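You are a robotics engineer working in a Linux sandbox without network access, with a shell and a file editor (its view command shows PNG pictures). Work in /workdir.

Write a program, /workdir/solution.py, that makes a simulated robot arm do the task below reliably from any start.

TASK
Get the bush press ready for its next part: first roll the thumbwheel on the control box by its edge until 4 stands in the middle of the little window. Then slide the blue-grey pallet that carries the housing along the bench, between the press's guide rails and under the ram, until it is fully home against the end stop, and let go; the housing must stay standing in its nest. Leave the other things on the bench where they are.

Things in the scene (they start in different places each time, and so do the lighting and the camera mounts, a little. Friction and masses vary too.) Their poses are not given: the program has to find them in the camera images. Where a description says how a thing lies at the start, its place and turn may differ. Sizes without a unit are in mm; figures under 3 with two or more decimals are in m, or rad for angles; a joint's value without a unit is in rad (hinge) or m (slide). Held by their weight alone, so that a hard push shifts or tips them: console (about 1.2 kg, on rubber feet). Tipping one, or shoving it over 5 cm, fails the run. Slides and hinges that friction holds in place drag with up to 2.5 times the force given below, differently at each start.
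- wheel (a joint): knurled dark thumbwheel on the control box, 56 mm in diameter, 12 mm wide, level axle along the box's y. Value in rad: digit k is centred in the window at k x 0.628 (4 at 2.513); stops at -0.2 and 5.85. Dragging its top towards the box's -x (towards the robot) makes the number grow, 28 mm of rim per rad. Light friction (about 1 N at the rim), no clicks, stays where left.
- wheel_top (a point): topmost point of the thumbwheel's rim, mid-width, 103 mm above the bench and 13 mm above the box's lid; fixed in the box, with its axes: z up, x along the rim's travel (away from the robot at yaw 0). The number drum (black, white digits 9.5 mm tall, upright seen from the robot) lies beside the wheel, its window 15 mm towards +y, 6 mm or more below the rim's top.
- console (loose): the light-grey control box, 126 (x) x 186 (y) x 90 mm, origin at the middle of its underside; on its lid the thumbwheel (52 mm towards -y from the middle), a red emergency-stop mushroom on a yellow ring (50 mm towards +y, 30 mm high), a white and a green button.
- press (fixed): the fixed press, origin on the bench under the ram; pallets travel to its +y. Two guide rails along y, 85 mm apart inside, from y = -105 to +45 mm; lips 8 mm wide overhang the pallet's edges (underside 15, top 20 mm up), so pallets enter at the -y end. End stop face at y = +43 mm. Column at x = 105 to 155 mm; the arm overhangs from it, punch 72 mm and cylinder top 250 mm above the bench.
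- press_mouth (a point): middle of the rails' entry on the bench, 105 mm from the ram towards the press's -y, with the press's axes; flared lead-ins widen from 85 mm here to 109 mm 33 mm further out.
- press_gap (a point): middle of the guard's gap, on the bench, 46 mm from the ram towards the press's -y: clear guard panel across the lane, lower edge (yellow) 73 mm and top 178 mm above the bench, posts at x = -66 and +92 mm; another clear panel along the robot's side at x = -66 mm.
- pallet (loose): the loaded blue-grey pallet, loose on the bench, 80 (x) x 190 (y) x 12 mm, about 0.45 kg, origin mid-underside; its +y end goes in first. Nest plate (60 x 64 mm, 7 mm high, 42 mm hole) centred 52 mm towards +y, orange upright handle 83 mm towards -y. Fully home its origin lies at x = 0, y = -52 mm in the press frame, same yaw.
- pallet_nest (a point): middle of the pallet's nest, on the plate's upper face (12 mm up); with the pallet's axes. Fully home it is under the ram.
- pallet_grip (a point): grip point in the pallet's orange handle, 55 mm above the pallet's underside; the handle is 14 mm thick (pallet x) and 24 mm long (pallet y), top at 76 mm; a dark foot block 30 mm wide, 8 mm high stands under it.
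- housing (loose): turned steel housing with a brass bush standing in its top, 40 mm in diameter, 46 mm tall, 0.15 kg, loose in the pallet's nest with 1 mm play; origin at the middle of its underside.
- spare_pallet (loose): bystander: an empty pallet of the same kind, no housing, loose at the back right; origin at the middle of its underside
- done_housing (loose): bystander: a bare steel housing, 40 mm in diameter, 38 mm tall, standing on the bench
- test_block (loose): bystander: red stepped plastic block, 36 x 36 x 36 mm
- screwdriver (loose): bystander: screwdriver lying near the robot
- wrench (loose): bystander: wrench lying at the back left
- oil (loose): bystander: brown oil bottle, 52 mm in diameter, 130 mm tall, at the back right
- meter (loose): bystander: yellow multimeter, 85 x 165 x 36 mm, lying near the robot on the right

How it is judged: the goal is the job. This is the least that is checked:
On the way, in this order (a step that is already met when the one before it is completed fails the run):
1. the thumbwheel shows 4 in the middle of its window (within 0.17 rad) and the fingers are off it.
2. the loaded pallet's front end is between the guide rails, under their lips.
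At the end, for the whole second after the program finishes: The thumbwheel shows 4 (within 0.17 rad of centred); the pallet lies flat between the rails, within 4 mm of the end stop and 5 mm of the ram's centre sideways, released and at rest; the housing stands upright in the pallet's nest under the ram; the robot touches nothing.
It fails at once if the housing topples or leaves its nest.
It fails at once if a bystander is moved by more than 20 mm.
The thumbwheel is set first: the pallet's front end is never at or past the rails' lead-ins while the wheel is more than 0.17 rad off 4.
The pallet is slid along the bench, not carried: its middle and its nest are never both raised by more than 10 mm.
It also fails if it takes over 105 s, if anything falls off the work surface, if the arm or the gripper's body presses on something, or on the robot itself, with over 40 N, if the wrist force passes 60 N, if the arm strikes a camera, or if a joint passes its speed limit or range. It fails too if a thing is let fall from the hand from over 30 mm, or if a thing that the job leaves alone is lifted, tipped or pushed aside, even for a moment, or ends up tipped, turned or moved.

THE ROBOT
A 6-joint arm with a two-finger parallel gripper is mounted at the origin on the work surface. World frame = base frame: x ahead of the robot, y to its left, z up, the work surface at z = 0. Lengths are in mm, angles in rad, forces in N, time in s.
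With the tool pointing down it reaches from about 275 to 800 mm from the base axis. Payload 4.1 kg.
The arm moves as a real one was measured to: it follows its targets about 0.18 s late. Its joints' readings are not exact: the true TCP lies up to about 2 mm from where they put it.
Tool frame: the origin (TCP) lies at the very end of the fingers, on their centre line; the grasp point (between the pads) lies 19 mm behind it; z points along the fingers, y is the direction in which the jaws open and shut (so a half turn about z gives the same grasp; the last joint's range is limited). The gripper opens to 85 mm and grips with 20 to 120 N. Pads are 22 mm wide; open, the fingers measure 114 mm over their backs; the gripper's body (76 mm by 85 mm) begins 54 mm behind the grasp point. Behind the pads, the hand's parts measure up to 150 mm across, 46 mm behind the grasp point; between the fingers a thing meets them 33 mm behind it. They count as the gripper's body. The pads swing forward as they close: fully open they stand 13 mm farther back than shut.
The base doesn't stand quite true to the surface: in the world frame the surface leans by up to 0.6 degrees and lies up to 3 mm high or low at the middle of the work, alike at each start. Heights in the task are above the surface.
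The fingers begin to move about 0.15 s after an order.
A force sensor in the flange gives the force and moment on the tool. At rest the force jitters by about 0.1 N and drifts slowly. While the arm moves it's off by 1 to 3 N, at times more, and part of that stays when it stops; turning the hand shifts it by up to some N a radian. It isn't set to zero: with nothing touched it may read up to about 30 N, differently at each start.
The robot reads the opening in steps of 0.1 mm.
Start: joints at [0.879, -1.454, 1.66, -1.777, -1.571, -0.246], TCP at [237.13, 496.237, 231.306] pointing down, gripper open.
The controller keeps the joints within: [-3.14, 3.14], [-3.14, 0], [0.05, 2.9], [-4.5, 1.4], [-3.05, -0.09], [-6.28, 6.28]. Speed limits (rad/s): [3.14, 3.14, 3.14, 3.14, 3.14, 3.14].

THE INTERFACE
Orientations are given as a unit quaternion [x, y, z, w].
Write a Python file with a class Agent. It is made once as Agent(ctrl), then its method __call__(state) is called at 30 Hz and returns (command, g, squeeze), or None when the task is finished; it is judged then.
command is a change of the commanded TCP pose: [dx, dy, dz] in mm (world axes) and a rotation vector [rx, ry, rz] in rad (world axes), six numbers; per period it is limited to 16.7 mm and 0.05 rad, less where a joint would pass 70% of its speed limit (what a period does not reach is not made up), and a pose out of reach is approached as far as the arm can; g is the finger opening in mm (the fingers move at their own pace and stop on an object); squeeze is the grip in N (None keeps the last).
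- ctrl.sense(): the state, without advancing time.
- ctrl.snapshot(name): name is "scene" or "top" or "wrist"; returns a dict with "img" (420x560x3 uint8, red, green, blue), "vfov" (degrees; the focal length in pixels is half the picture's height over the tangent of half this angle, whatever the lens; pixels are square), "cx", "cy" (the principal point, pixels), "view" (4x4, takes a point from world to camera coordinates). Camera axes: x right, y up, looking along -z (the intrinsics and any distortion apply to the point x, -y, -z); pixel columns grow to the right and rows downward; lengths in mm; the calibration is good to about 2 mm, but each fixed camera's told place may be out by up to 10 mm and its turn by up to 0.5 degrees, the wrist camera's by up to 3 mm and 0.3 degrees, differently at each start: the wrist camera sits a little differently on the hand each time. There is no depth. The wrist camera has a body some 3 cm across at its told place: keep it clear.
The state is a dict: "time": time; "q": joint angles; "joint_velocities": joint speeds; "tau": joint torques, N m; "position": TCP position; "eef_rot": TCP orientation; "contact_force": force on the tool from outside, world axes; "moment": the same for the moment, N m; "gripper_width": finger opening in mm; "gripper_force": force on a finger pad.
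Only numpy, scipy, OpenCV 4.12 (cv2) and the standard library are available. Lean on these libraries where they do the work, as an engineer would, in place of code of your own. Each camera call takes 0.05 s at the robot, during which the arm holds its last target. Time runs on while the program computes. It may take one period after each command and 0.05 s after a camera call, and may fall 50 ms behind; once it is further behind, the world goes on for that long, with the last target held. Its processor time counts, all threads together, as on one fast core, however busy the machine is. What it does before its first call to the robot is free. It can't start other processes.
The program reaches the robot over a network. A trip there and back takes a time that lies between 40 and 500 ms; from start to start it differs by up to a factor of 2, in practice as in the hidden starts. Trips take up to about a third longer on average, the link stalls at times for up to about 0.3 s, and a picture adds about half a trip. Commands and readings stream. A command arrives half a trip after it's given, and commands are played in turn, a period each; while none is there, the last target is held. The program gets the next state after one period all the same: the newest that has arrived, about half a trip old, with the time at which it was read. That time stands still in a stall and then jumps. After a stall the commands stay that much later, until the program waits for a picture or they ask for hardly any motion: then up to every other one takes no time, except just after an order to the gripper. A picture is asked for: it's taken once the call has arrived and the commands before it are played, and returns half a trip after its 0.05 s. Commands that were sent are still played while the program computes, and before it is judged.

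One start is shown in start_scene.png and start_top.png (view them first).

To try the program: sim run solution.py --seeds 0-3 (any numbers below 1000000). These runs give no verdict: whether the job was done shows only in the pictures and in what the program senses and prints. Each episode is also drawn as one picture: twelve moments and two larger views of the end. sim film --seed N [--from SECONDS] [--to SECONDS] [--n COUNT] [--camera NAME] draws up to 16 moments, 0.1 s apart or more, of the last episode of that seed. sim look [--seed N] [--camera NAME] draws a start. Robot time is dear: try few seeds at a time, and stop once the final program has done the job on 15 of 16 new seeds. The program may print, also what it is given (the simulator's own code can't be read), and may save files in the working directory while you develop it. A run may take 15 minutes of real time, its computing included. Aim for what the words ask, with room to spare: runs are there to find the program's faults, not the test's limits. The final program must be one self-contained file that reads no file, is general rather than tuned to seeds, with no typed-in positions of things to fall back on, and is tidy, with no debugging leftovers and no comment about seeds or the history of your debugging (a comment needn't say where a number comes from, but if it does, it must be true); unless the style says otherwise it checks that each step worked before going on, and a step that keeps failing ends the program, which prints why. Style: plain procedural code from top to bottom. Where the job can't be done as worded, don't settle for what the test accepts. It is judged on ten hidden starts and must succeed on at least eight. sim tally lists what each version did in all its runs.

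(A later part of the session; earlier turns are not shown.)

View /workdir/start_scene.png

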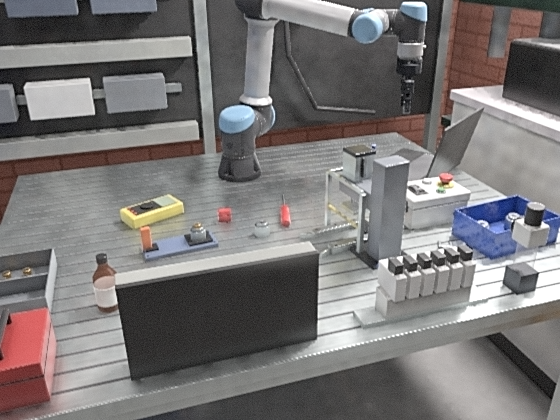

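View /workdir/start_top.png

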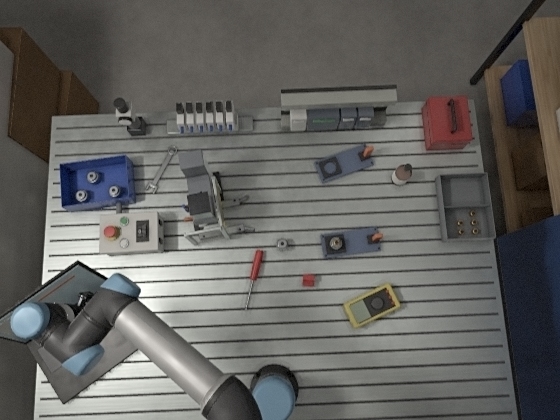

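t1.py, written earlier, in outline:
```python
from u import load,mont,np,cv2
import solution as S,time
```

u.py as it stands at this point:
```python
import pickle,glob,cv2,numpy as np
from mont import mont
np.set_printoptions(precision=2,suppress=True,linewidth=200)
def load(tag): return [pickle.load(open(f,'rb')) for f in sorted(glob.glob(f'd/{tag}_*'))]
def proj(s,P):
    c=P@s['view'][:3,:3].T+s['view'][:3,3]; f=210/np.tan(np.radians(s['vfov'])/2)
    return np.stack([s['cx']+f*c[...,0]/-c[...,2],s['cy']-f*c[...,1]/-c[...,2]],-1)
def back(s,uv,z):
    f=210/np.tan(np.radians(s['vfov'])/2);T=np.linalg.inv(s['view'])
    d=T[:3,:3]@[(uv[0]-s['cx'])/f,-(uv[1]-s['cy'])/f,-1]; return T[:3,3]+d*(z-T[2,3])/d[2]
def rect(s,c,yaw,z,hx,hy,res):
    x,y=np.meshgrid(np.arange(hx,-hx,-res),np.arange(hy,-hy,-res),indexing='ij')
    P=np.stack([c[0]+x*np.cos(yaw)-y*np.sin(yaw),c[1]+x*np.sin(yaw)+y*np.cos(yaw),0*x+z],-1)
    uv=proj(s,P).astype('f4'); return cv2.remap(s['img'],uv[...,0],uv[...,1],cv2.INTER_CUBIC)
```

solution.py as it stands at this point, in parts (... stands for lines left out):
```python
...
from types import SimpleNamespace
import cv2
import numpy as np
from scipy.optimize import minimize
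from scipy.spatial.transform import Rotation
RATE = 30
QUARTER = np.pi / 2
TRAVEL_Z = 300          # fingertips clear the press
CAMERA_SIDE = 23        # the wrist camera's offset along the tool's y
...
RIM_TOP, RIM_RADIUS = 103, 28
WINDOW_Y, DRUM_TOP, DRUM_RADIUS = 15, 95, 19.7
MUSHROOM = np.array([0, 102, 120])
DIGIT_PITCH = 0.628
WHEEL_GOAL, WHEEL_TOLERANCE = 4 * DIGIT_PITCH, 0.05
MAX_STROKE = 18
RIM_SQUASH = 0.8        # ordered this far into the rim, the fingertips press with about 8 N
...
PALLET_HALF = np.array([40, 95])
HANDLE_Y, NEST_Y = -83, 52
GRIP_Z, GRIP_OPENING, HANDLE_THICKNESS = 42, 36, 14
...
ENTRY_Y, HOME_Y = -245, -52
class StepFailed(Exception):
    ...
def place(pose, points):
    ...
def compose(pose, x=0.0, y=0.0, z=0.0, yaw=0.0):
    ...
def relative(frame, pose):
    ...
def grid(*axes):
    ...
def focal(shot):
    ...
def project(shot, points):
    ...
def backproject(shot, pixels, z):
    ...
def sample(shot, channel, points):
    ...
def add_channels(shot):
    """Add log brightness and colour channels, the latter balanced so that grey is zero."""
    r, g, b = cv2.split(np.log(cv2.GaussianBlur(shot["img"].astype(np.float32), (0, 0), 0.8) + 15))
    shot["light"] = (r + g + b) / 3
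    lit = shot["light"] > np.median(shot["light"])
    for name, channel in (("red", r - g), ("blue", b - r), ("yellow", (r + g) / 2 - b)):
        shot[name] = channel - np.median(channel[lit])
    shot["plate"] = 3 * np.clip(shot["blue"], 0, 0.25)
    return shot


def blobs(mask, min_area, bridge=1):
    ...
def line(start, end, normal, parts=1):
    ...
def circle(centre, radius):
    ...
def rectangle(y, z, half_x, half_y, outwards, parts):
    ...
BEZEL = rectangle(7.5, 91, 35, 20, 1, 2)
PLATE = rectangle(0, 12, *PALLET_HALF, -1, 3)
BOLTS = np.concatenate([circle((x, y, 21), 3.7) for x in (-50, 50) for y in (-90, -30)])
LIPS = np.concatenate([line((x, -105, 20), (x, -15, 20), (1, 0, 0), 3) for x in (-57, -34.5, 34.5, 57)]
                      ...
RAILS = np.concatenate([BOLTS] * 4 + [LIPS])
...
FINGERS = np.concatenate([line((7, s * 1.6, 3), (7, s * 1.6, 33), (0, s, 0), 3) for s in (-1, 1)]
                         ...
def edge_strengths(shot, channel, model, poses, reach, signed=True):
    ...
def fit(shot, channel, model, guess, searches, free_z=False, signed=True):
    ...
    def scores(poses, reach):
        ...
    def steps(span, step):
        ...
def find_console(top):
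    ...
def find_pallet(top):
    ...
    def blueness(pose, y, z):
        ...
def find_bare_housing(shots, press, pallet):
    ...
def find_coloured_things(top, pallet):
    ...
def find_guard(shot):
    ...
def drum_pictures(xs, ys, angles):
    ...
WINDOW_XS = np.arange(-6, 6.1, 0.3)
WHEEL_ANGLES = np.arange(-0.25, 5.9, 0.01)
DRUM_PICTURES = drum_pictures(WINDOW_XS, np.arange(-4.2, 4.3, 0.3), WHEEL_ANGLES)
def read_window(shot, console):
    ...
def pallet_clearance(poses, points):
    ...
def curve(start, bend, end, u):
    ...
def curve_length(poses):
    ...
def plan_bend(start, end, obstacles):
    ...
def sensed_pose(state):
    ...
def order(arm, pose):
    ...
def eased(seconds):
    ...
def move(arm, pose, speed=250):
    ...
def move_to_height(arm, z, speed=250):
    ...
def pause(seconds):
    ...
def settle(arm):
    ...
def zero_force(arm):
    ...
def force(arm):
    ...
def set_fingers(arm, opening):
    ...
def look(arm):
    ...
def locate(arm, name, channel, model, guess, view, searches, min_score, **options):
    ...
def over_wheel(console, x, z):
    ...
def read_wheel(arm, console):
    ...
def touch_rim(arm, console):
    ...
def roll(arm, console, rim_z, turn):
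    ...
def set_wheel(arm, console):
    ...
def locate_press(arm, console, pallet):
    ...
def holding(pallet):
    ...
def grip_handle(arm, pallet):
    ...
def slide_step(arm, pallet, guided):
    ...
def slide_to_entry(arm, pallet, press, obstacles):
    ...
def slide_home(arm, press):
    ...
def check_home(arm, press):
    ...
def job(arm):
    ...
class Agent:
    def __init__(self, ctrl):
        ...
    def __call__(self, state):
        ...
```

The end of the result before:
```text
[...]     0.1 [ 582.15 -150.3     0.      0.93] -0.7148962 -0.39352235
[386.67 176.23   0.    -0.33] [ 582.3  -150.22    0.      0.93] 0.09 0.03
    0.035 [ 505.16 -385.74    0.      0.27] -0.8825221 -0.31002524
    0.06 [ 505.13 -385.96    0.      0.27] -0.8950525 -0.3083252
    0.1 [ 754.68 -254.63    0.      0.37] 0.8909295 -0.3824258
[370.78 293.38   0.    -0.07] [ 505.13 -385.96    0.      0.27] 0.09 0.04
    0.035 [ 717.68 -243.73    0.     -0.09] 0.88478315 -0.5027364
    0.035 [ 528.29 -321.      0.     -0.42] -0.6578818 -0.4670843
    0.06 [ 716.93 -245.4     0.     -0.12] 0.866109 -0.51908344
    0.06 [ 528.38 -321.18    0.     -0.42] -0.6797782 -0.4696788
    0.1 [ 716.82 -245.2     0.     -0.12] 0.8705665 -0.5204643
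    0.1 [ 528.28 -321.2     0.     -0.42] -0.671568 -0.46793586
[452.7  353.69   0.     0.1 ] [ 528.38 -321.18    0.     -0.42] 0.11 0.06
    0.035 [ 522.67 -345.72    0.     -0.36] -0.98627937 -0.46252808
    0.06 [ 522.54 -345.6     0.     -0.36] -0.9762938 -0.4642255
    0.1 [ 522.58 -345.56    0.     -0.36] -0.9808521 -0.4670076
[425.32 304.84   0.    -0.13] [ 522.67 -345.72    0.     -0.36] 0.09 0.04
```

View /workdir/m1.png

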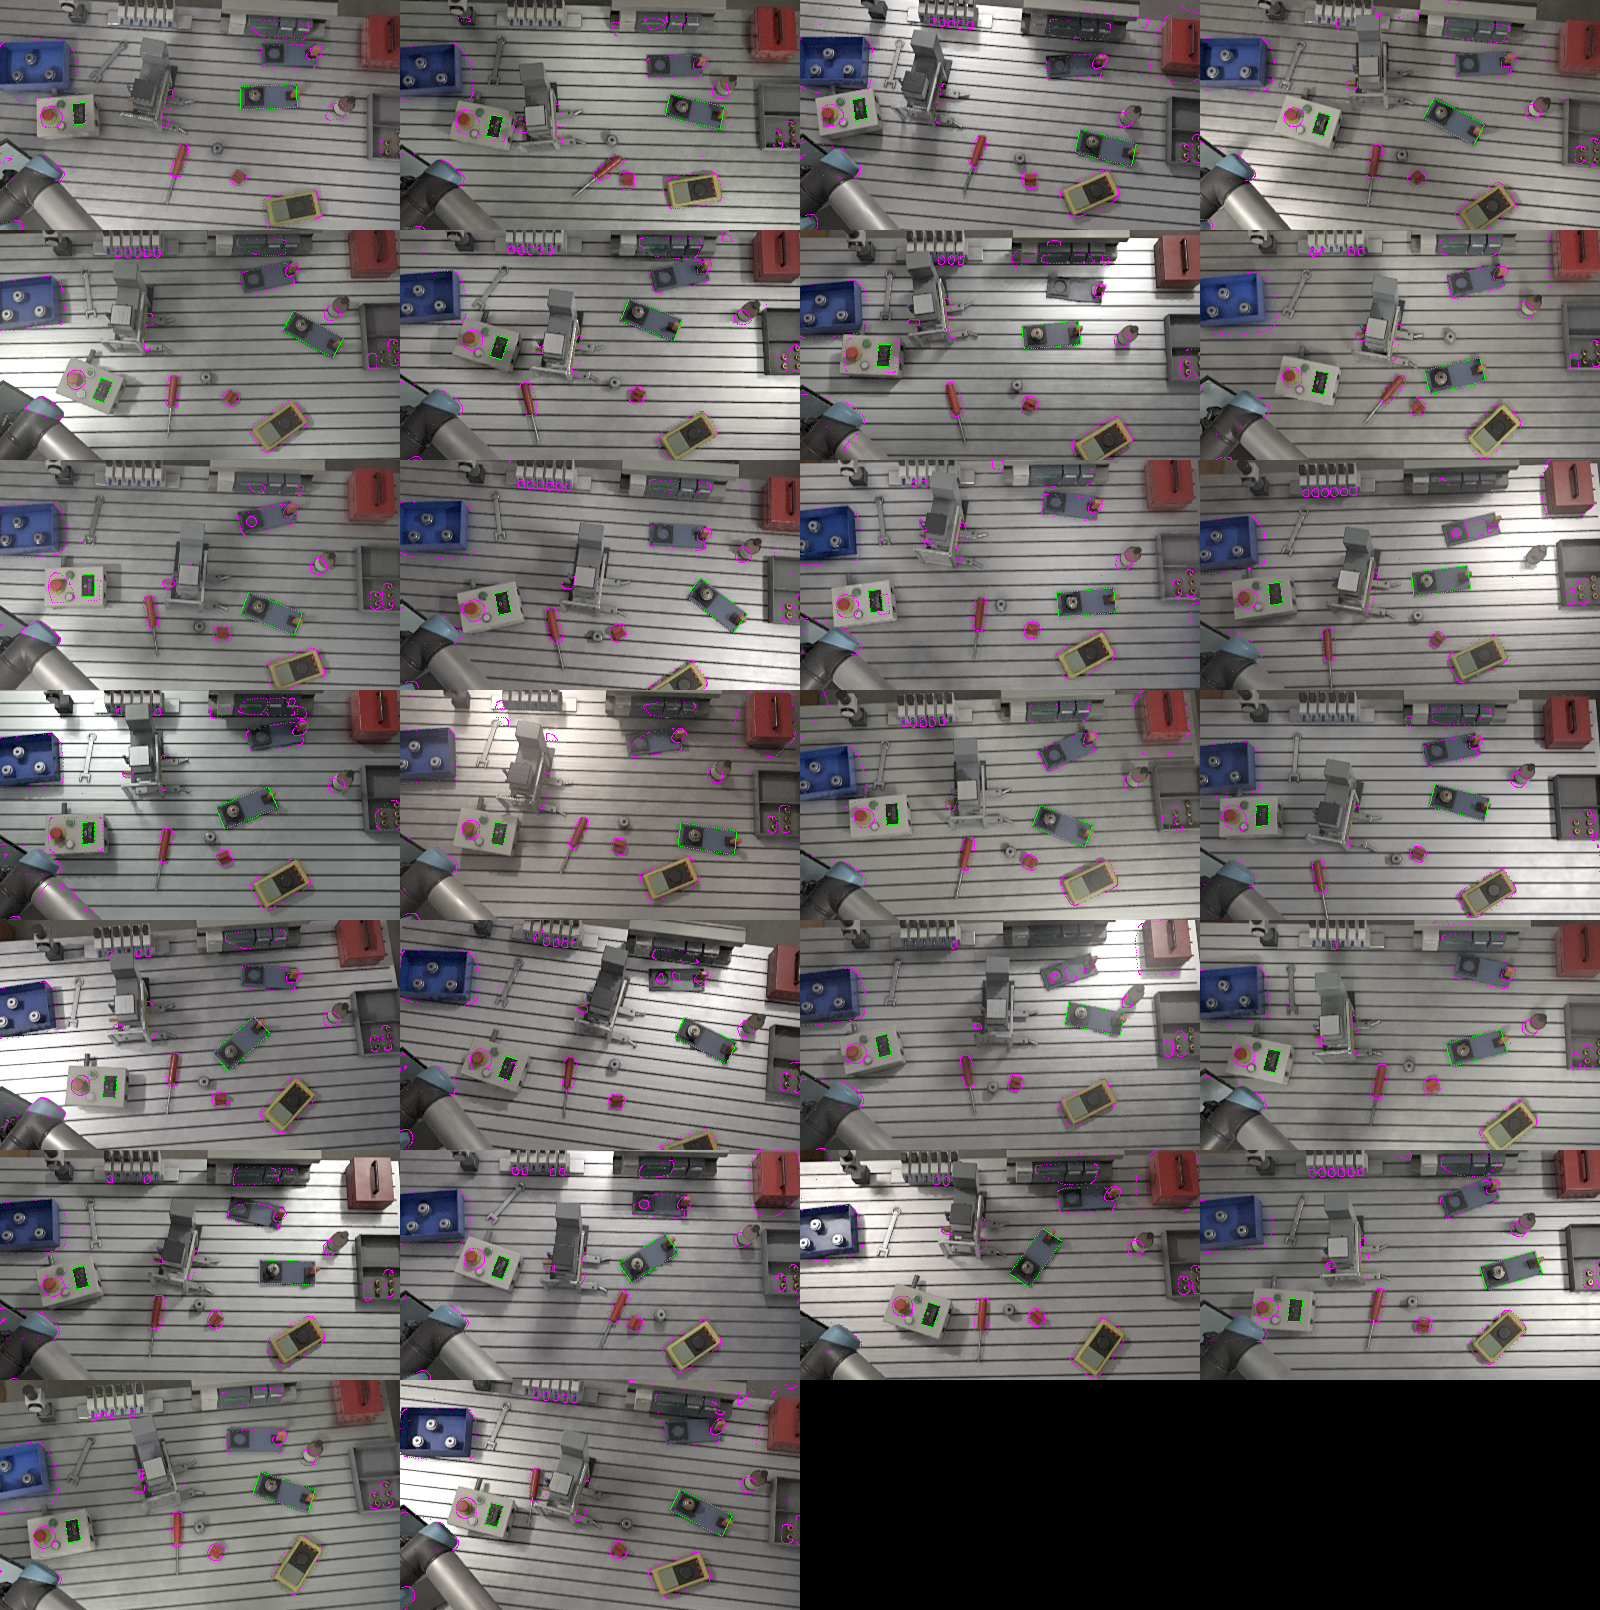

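```bash
cd /workdir; python3 - <<'E'
s=open('solution.py').read()
s=s.replace('''    for name, channel in (("red", r - g), ("blue", b - r), ("yellow", (r + g) / 2 - b)):
        shot[name] = channel - np.median(channel[lit])''','''    unburnt = np.maximum.reduce([r, g, b]) < np.log(255)
    for name, channel in (("red", r - g), ("blue", b - r), ("yellow", (r + g) / 2 - b)):
        shot[name] = (channel - np.median(channel[lit & unburnt])) * unburnt''')
open('solution.py','w').write(s)
E
cat > go.sh <<'E'
cat solution.py dbg_tail.py > dbg.py; sim run dbg.py --seeds $1
E
cat > show.py <<'E'
import sys,glob,pickle
from t1 import *
def rec(i=-1): return pickle.load(open(sorted(glob.glob('d/r_*'))[i],'rb'))
def planpic(R):
    m=[x for x in R['misc'] if x[0]=='plan'];top=R['shots'][0];k=3
    im=cv2.resize(top['img'],None,fx=k,fy=k,interpolation=cv2.INTER_CUBIC)
    if m:
        _,a,b,o,(bend,c)=m[0];o=o.copy();o[:,2]=12
        off=(min([f[2] for f in R['fits'] if f[0]==0 and f[1]=='PLATE'],key=lambda p:np.linalg.norm(p-a))-a)[:3]
        for q in S.project(top,o+off): cv2.circle(im,tuple(np.round(q*k+1).astype(int)),1,(255,0,255),-1)
        for p in S.curve(a,bend,b,np.linspace(0,1,7)):
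            cv2.polylines(im,[np.round(S.project(top,off+S.place(p,[[40,95,12],[-40,95,12],[-40,-95,12],[40,-95,12]]))*k+1).astype('i4')],True,(0,255,0))
    return im[420:840,680:1240]
def pics(R):
    I=[]
    for s in R['shots']:
        if s['name']!='wrist': continue
        im=s['img'].copy()
        for k,n,p,sc in R['fits']:
            if k==s['k']: draw(s,getattr(S,n),p,im)
        I.append(im)
    return I+[planpic(R)]
def trace(R,names,every=4):
    for i,(st,t,z,g,n) in enumerate(R['log']):
        if any(x in n for x in names) and i%every==0:
            f=S.compose([0,0,0,-t[3]],*(st['contact_force']-z))[:3]
            print('%.2f'%st['time'],n[1:],t,S.relative(t,S.sensed_pose(st))[:3],'F',f,'M',st['moment'],g,round(st['gripper_width'],1))
if __name__=='__main__':
    R=rec(int(sys.argv[1]));mont(pics(R),'m.png',3)
    if len(sys.argv)>2: trace(R,sys.argv[2].split(','),int(sys.argv[3]))
E
sh go.sh 2; python3 show.py -1 touch_rim,roll,slide_to_entry,slide_home 8
```

View /workdir/m.png

```text
seed 2: ran (31.45 s, 1.0 s of it while the program computed)
  peaks (forces smoothed over 0.04 s; joint_speed as a share of its limit): {'wrist_N': 7.5, 'joint_speed': 0.37}
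  printed:
      t=2.7 BEZEL [ 4.1945e+02  2.9856e+02  0.0000e+00 -1.3000e-01] 0.86
      t=3.6 BEZEL [ 4.1903e+02  2.9824e+02  0.0000e+00 -1.3000e-01] 0.85
        win [0.47  0.955 0.941]
    wheel reads 0.75, but not surely
      t=11.1 BEZEL [ 4.1896e+02  2.9815e+02  0.0000e+00 -1.3000e-01] 0.84
        win [0.68  0.926 0.7  ]
    wheel reads 1.08
      t=18.0 BEZEL [ 4.1896e+02  2.9815e+02  0.0000e+00 -1.3000e-01] 0.85
        win [2.44 0.91 0.65]
    wheel reads 3.89
      t=21.0 BEZEL [ 4.1905e+02  2.9835e+02  0.0000e+00 -1.3000e-01] 0.85
        win [2.49  0.929 0.65 ]
    wheel reads 3.96
      t=27.5 RAILS [ 5.0745e+02  1.0133e+02 -1.5800e+00 -1.7000e-01] 0.68
      t=29.9 PLATE [ 5.1737e+02 -3.4855e+02  0.0000e+00 -3.7000e-01] 0.58
      housing [ 449.10283835 -105.32336519   38.        ]
    the pallet's way has -38 mm to spare
    Stopped: there is no clear way to the press.
      cam -0.09 0.77 give [0. 0. 0.]
seed 2 drawn, picture: /workdir/pics/film_29_2.png
1 run
3.33 ['set_wheel', 'touch_rim', 'move'] [397.57 295.83 123.     1.44] [-1.52  0.76 10.55] F [ -4.3   -0.6  -16.31] M [ 0.09  0.23 -0.05] [0. 0. 0.] 0.0
4.08 ['set_wheel', 'touch_rim', 'move_to_height', 'move'] [419.03 298.24 119.63   1.44] [-5.66 22.31  3.38] F [ -4.49   0.1  -15.03] M [ 0.06  0.31 -0.05] [0. 0. 0.] 0.0
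4.34 ['set_wheel', 'touch_rim', 'zero_force', 'settle'] [419.03 298.24 110.     1.44] [-1.21  4.92 12.8 ] F [ -3.59  -1.02 -15.37] M [ 0.09  0.14 -0.06] [0. 0. 0.] 0.0
4.61 ['set_wheel', 'touch_rim', 'zero_force', 'settle'] [419.03 298.24 110.     1.44] [-0.1   0.31  3.09] F [ -4.32  -0.4  -15.07] M [ 0.09  0.22 -0.06] [0. 0. 0.] 0.0
4.73 ['set_wheel', 'touch_rim', 'zero_force', 'settle'] [419.03 298.24 110.     1.44] [-0.05  0.1   0.79] F [ -3.68  -0.67 -14.77] M [ 0.08  0.22 -0.06] [0. 0. 0.] 0.0
5.15 ['set_wheel', 'touch_rim'] [419.03 298.24 109.93   1.44] [-0.   -0.01  0.08] F [0.05 0.02 0.04] M [ 0.08  0.23 -0.05] [0. 0. 0.] 0.0
5.42 ['set_wheel', 'touch_rim'] [419.03 298.24 109.4    1.44] [ 0.   -0.    0.59] F [0.21 0.21 0.14] M [ 0.08  0.22 -0.05] [0. 0. 0.] 0.0
5.68 ['set_wheel', 'touch_rim'] [419.03 298.24 108.87   1.44] [-0.   -0.01  0.76] F [-0.22 -0.16  0.14] M [ 0.08  0.22 -0.06] [0. 0. 0.] 0.0
5.92 ['set_wheel', 'touch_rim'] [419.03 298.24 108.33   1.44] [ 0.   -0.01  0.82] F [0.09 0.09 0.35] M [ 0.08  0.21 -0.06] [0. 0. 0.] 0.0
6.22 ['set_wheel', 'touch_rim'] [419.03 298.24 107.8    1.44] [-0.   -0.    0.75] F [-0.04 -0.15  0.18] M [ 0.08  0.22 -0.06] [0. 0. 0.] 0.0
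6.48 ['set_wheel', 'touch_rim'] [419.03 298.24 107.27   1.44] [-0.   -0.01  0.79] F [ 0.08 -0.07  0.25] M [ 0.08  0.22 -0.05] [0. 0. 0.] 0.0
6.71 ['set_wheel', 'touch_rim'] [419.03 298.24 106.73   1.44] [ 0.   -0.    0.82] F [ 0.01 -0.26 -0.05] M [ 0.09  0.22 -0.06] [0. 0. 0.] 0.0
7.00 ['set_wheel', 'touch_rim'] [419.03 298.24 106.2    1.44] [ 0.01 -0.01  0.78] F [ 0.35 -0.1   0.03] M [ 0.08  0.22 -0.06] [0. 0. 0.] 0.0
7.28 ['set_wheel', 'touch_rim'] [419.03 298.24 105.67   1.44] [ 0.   -0.    0.74] F [0.01 0.53 0.17] M [ 0.09  0.21 -0.06] [0. 0. 0.] 0.0
7.54 ['set_wheel', 'touch_rim'] [419.03 298.24 105.13   1.44] [ 0.01 -0.    0.76] F [ 0.22  0.28 -0.09] M [ 0.08  0.22 -0.05] [0. 0. 0.] 0.0
7.80 ['set_wheel', 'touch_rim'] [419.03 298.24 104.6    1.44] [ 0.   -0.    0.79] F [0.1  0.36 0.15] M [ 0.08  0.22 -0.05] [0. 0. 0.] 0.0
8.08 ['set_wheel', 'touch_rim'] [419.03 298.24 104.07   1.44] [ 0.   -0.01  0.76] F [0.38 0.4  0.32] M [ 0.08  0.23 -0.06] [0. 0. 0.] 0.0
8.35 ['set_wheel', 'touch_rim'] [419.03 298.24 103.53   1.44] [ 0.01 -0.01  0.78] F [0.08 0.35 1.59] M [ 0.04  0.31 -0.05] [0. 0. 0.] 0.0
8.62 ['set_wheel', 'roll', 'move'] [419.29 298.2  108.36   1.44] [ 0.04  0.07 -4.24] F [-1.94  1.76  6.73] M [-0.33  0.68 -0.05] [0. 0. 0.] 0.0
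8.88 ['set_wheel', 'roll', 'pause'] [422.51 297.76 108.36   1.44] [-0.    3.5  -1.99] F [-0.05 -0.25 -0.56] M [ 0.08  0.23 -0.06] [0. 0. 0.] 0.0
9.11 ['set_wheel', 'roll', 'move_to_height', 'move'] [422.51 297.76 103.77   1.44] [0.01 1.04 4.44] F [ 0.25  0.49 -0.58] M [ 0.08  0.22 -0.06] [0. 0. 0.] 0.0
9.40 ['set_wheel', 'roll', 'pause'] [422.51 297.76 103.56   1.44] [0.01 0.03 2.44] F [0.35 0.34 0.03] M [ 0.09  0.22 -0.06] [0. 0. 0.] 0.0
9.62 ['set_wheel', 'roll', 'pause'] [415.55 298.71 103.56   1.44] [ 0.03 -7.17  0.55] F [-1.68  1.78  6.38] M [-0.3   0.69 -0.05] [0. 0. 0.] 0.0
9.95 ['set_wheel', 'roll', 'move_to_height', 'move'] [415.55 298.71 105.96   1.44] [ 0.06 -3.69 -1.86] F [-1.03 -1.69  5.46] M [-0.27 -0.16 -0.06] [0. 0. 0.] -0.0
10.18 ['set_wheel', 'roll', 'move_to_height', 'move'] [415.55 298.71 115.77   1.44] [  0.04  -0.68 -11.49] F [-0.64 -1.55  0.86] M [ 0.01 -0.12 -0.06] [0. 0. 0.] 0.0
11.47 ['set_wheel', 'roll', 'move'] [407.24 295.99 117.6    1.44] [-2.17 11.61  5.41] F [-0.4  -0.22 -0.35] M [ 0.08  0.23 -0.05] [0. 0. 0.] 0.0
11.73 ['set_wheel', 'roll', 'move'] [426.21 296.95 108.92   1.44] [-4.68 25.41 11.89] F [ 0.33  0.57 -0.01] M [ 0.07  0.28 -0.06] [0. 0. 0.] 0.0
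12.00 ['set_wheel', 'roll', 'move_to_height', 'move'] [427.43 297.01 107.61   1.44] [-1.57  8.58  4.81] F [-0.15  0.01  0.23] M [ 0.08  0.19 -0.05] [0. 0. 0.] 0.0
12.24 ['set_wheel', 'roll', 'pause'] [427.43 297.01 103.56   1.44] [-0.17  0.8   5.1 ] F [-0.02  0.03 -0.48] M [ 0.08  0.2  -0.06] [0. 0. 0.] 0.0
12.54 ['set_wheel', 'roll', 'move'] [425.43 297.28 103.56   1.44] [-0.02 -1.97  1.01] F [ 0.05  0.28 -0.13] M [ 0.09  0.22 -0.06] [0. 0. 0.] 0.0
12.81 ['set_wheel', 'roll', 'move'] [412.49 299.02 103.56   1.44] [  0.08 -15.02   0.32] F [-0.87  0.16  4.28] M [-0.14  0.25 -0.06] [0. 0. 0.] 0.0
13.06 ['set_wheel', 'roll', 'pause'] [410.49 299.29 103.56   1.44] [  0.04 -10.06   0.49] F [-1.18 -2.47  5.07] M [-0.31 -0.17 -0.06] [0. 0. 0.] -0.0
13.35 ['set_wheel', 'roll', 'move_to_height', 'move'] [410.49 299.29 108.36   1.44] [ 0.08 -1.22 -4.29] F [-0.94 -1.43  4.41] M [-0.21 -0.1  -0.06] [0. 0. 0.] 0.0
13.60 ['set_wheel', 'roll', 'move'] [427.43 297.01 108.36   1.44] [-0.02 17.06 -2.63] F [-0.39  0.14 -0.57] M [ 0.08  0.24 -0.06] [0. 0. 0.] 0.0
13.88 ['set_wheel', 'roll', 'move_to_height', 'move'] [427.43 297.01 105.96   1.44] [0.06 7.17 2.31] F [ 0.54  0.47 -0.49] M [ 0.08  0.19 -0.05] [0. 0. 0.] 0.0
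14.14 ['set_wheel', 'roll', 'pause'] [427.43 297.01 103.56   1.44] [0.01 0.46 4.07] F [0.57 0.2  0.31] M [ 0.08  0.21 -0.06] [0. 0. 0.] 0.0
14.39 ['set_wheel', 'roll', 'move'] [422.49 297.67 103.56   1.44] [-0.01 -4.94  0.63] F [-0.02  0.15  0.14] M [ 0.08  0.24 -0.06] [0. 0. 0.] 0.0
14.66 ['set_wheel', 'roll', 'move'] [410.73 299.25 103.56   1.44] [  0.05 -16.06   0.39] F [ 0.46 -2.53  4.13] M [-0.12 -0.3  -0.05] [0. 0. 0.] -0.0
14.94 ['set_wheel', 'roll', 'pause'] [410.49 299.29 103.56   1.44] [ 0.06 -5.21  0.5 ] F [-1.46 -1.6   4.65] M [-0.25 -0.15 -0.06] [0. 0. 0.] 0.0
15.21 ['set_wheel', 'roll', 'move'] [413.13 298.93 108.36   1.44] [ 0.08  1.93 -4.31] F [-0.31 -1.55  4.86] M [-0.18 -0.09 -0.06] [0. 0. 0.] 0.0
15.46 ['set_wheel', 'roll', 'pause'] [427.43 297.01 108.36   1.44] [-0.01 17.02 -1.97] F [ 0.37  0.19 -0.36] M [ 0.08  0.25 -0.05] [0. 0. 0.] 0.0
15.72 ['set_wheel', 'roll', 'move_to_height', 'move'] [427.43 297.01 104.31   1.44] [0.06 5.87 3.98] F [ 0.09 -0.48 -0.22] M [ 0.08  0.17 -0.06] [0. 0. 0.] 0.0
16.02 ['set_wheel', 'roll', 'pause'] [427.43 297.01 103.56   1.44] [0.   0.21 2.83] F [-0.44  0.18  0.69] M [ 0.08  0.21 -0.06] [0. 0. 0.] 0.0
16.27 ['set_wheel', 'roll', 'move'] [418.96 298.15 103.56   1.44] [ 0.02 -8.59  0.36] F [-1.18  1.33  3.89] M [-0.1   0.53 -0.05] [0. 0. 0.] 0.0
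16.53 ['set_wheel', 'roll', 'pause'] [410.49 299.29 103.56   1.44] [  0.03 -13.78   0.42] F [-1.09 -2.27  5.46] M [-0.25 -0.24 -0.06] [0. 0. 0.] -0.0
16.79 ['set_wheel', 'roll', 'move_to_height', 'move'] [410.49 299.29 104.8    1.44] [ 0.08 -3.27 -0.71] F [-1.45 -1.72  4.69] M [-0.28 -0.14 -0.06] [0. 0. 0.] 0.0
17.08 ['set_wheel', 'roll', 'move_to_height', 'move'] [410.49 299.29 114.29   1.44] [  0.08  -0.56 -10.24] F [-0.37 -1.34  4.83] M [-0.16 -0.08 -0.07] [0. 0. 0.] 0.0
18.33 ['set_wheel', 'roll', 'move'] [405.04 296.34 117.24   1.44] [-2.36  9.44  5.77] F [ 0.52 -0.18 -0.56] M [ 0.08  0.24 -0.05] [0. 0. 0.] 0.0
18.62 ['set_wheel', 'roll', 'move'] [419.96 298.01 108.36   1.44] [-4.9  19.8  12.17] F [-0.28  1.2  -0.14] M [ 0.07  0.27 -0.06] [0. 0. 0.] 0.0
18.88 ['set_wheel', 'roll', 'move_to_height', 'move'] [419.96 298.01 105.96   1.44] [-1.14  4.56  5.2 ] F [ 0.19 -0.2  -1.04] M [ 0.09  0.17 -0.06] [0. 0. 0.] 0.0
19.14 ['set_wheel', 'roll', 'pause'] [419.96 298.01 103.56   1.44] [-0.07  0.27  4.26] F [-0.11  0.46 -0.21] M [ 0.08  0.22 -0.06] [0. 0. 0.] 0.0
19.40 ['set_wheel', 'roll', 'move'] [418.11 298.26 103.56   1.44] [ 0.01 -1.87  1.64] F [0.13 0.1  0.06] M [ 0.08  0.22 -0.06] [0. 0. 0.] 0.0
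19.68 ['set_wheel', 'roll', 'pause'] [417.96 298.28 103.56   1.44] [ 0.06 -1.68  0.56] F [-1.05 -1.29  5.47] M [-0.26 -0.14 -0.06] [0. 0. 0.] -0.0
19.93 ['set_wheel', 'roll', 'move_to_height', 'move'] [417.96 298.28 110.43   1.44] [ 0.06 -0.62 -6.32] F [-1.29 -1.6   5.67] M [-0.28 -0.11 -0.06] [0. 0. 0.] -0.0
```

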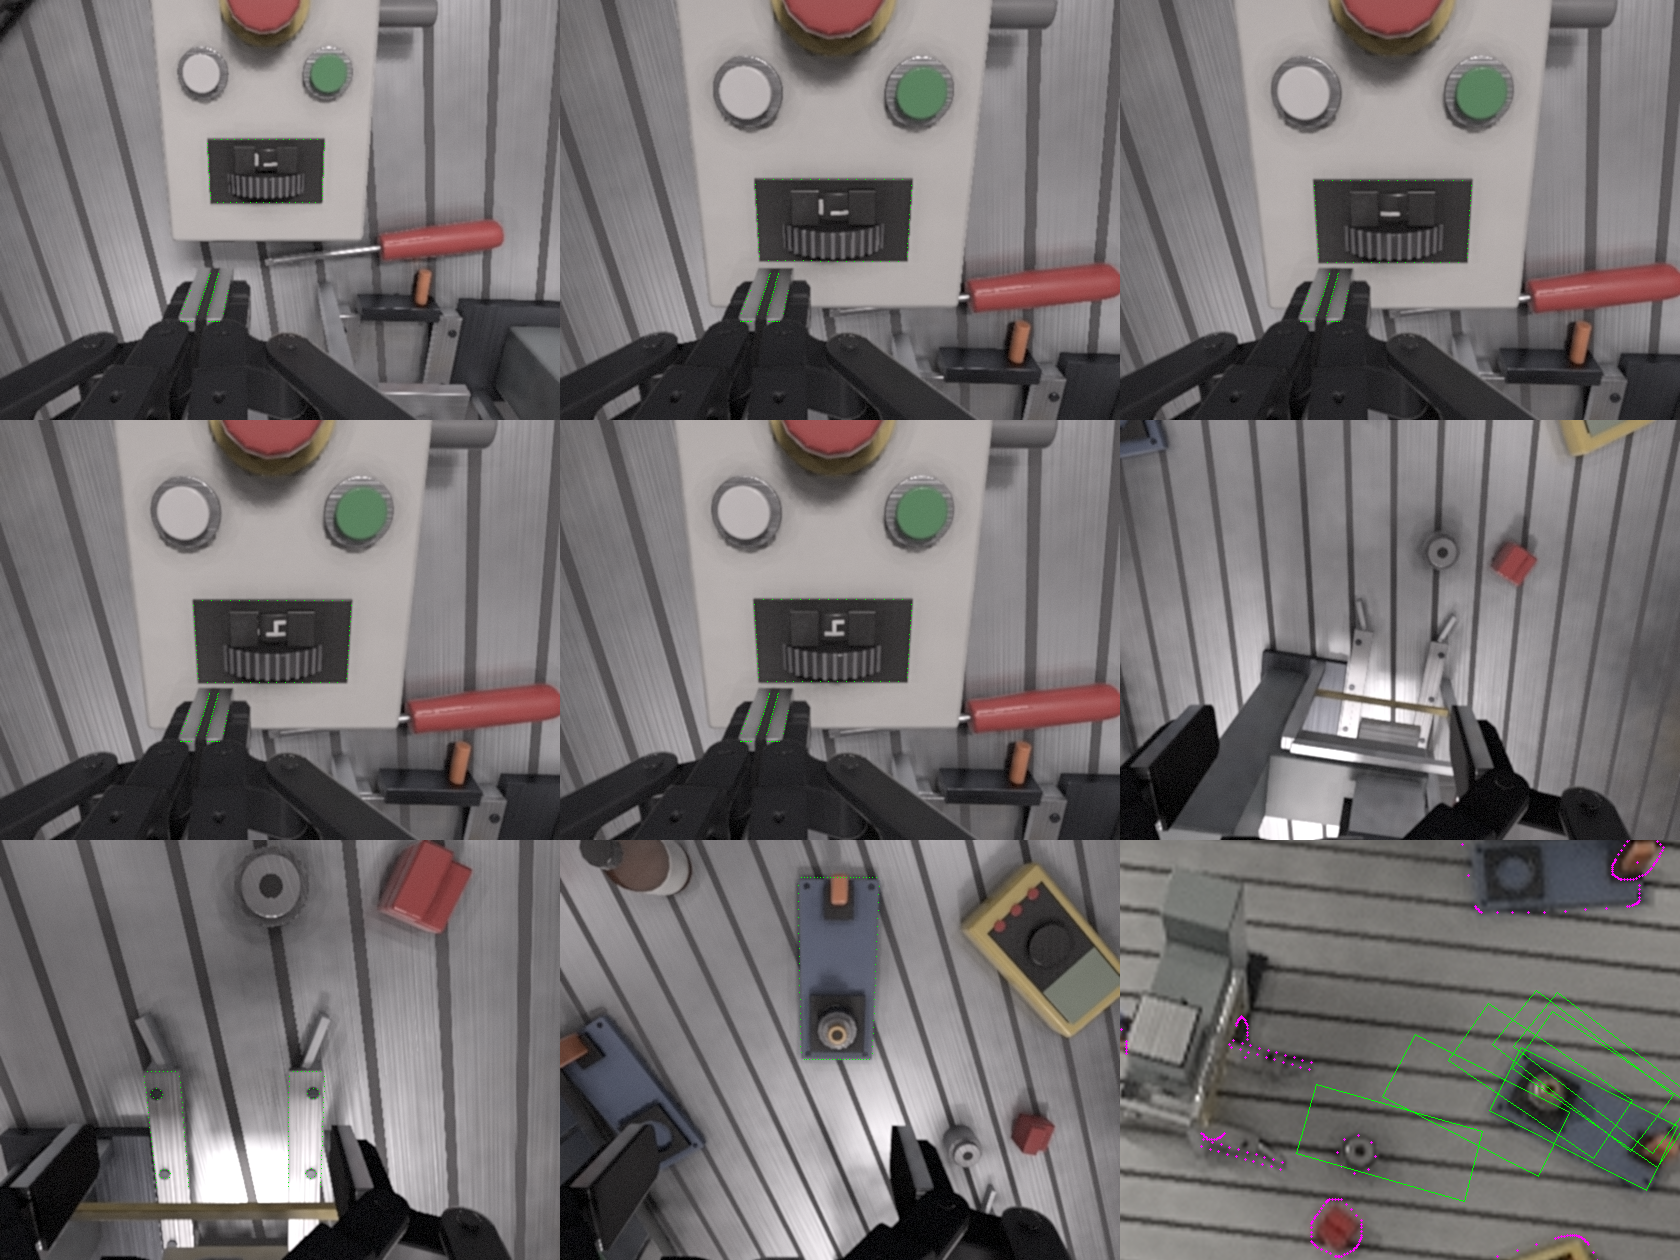

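```bash
cd /workdir; cat > t3.py <<'E'
from t1 import *
from u import rect
import pickle
LEAD=np.concatenate([S.line((s*(42.5+d),-107+d*.36,14),(s*(54.5+d),-138+d*.36,14),(.94,s*.34,0)) for s in(-1,1) for d in(0,7.5)])
M=np.concatenate([LEAD,LEAD,S.BOLTS[[0,2]],S.BOLTS[[0,2]],S.LIPS[[0,3,6,9]],S.rectangle(0,250,32,32,1,1),S.rectangle(0,250,32,32,1,1),S.line((-66,-46,178),(92,-46,178),(0,1,0),1)][:-1])
I=[]
for i,(sh,_) in enumerate(sorted(load('e3')+load('e1'),key=lambda d:0)):
    t=S.add_channels(sh[0]); I.append(rect(t,[560,-60],0,20,220,330,1.5))
mont(I,'m1.png',4)
E
python3 t3.py
```

View /workdir/m1.png

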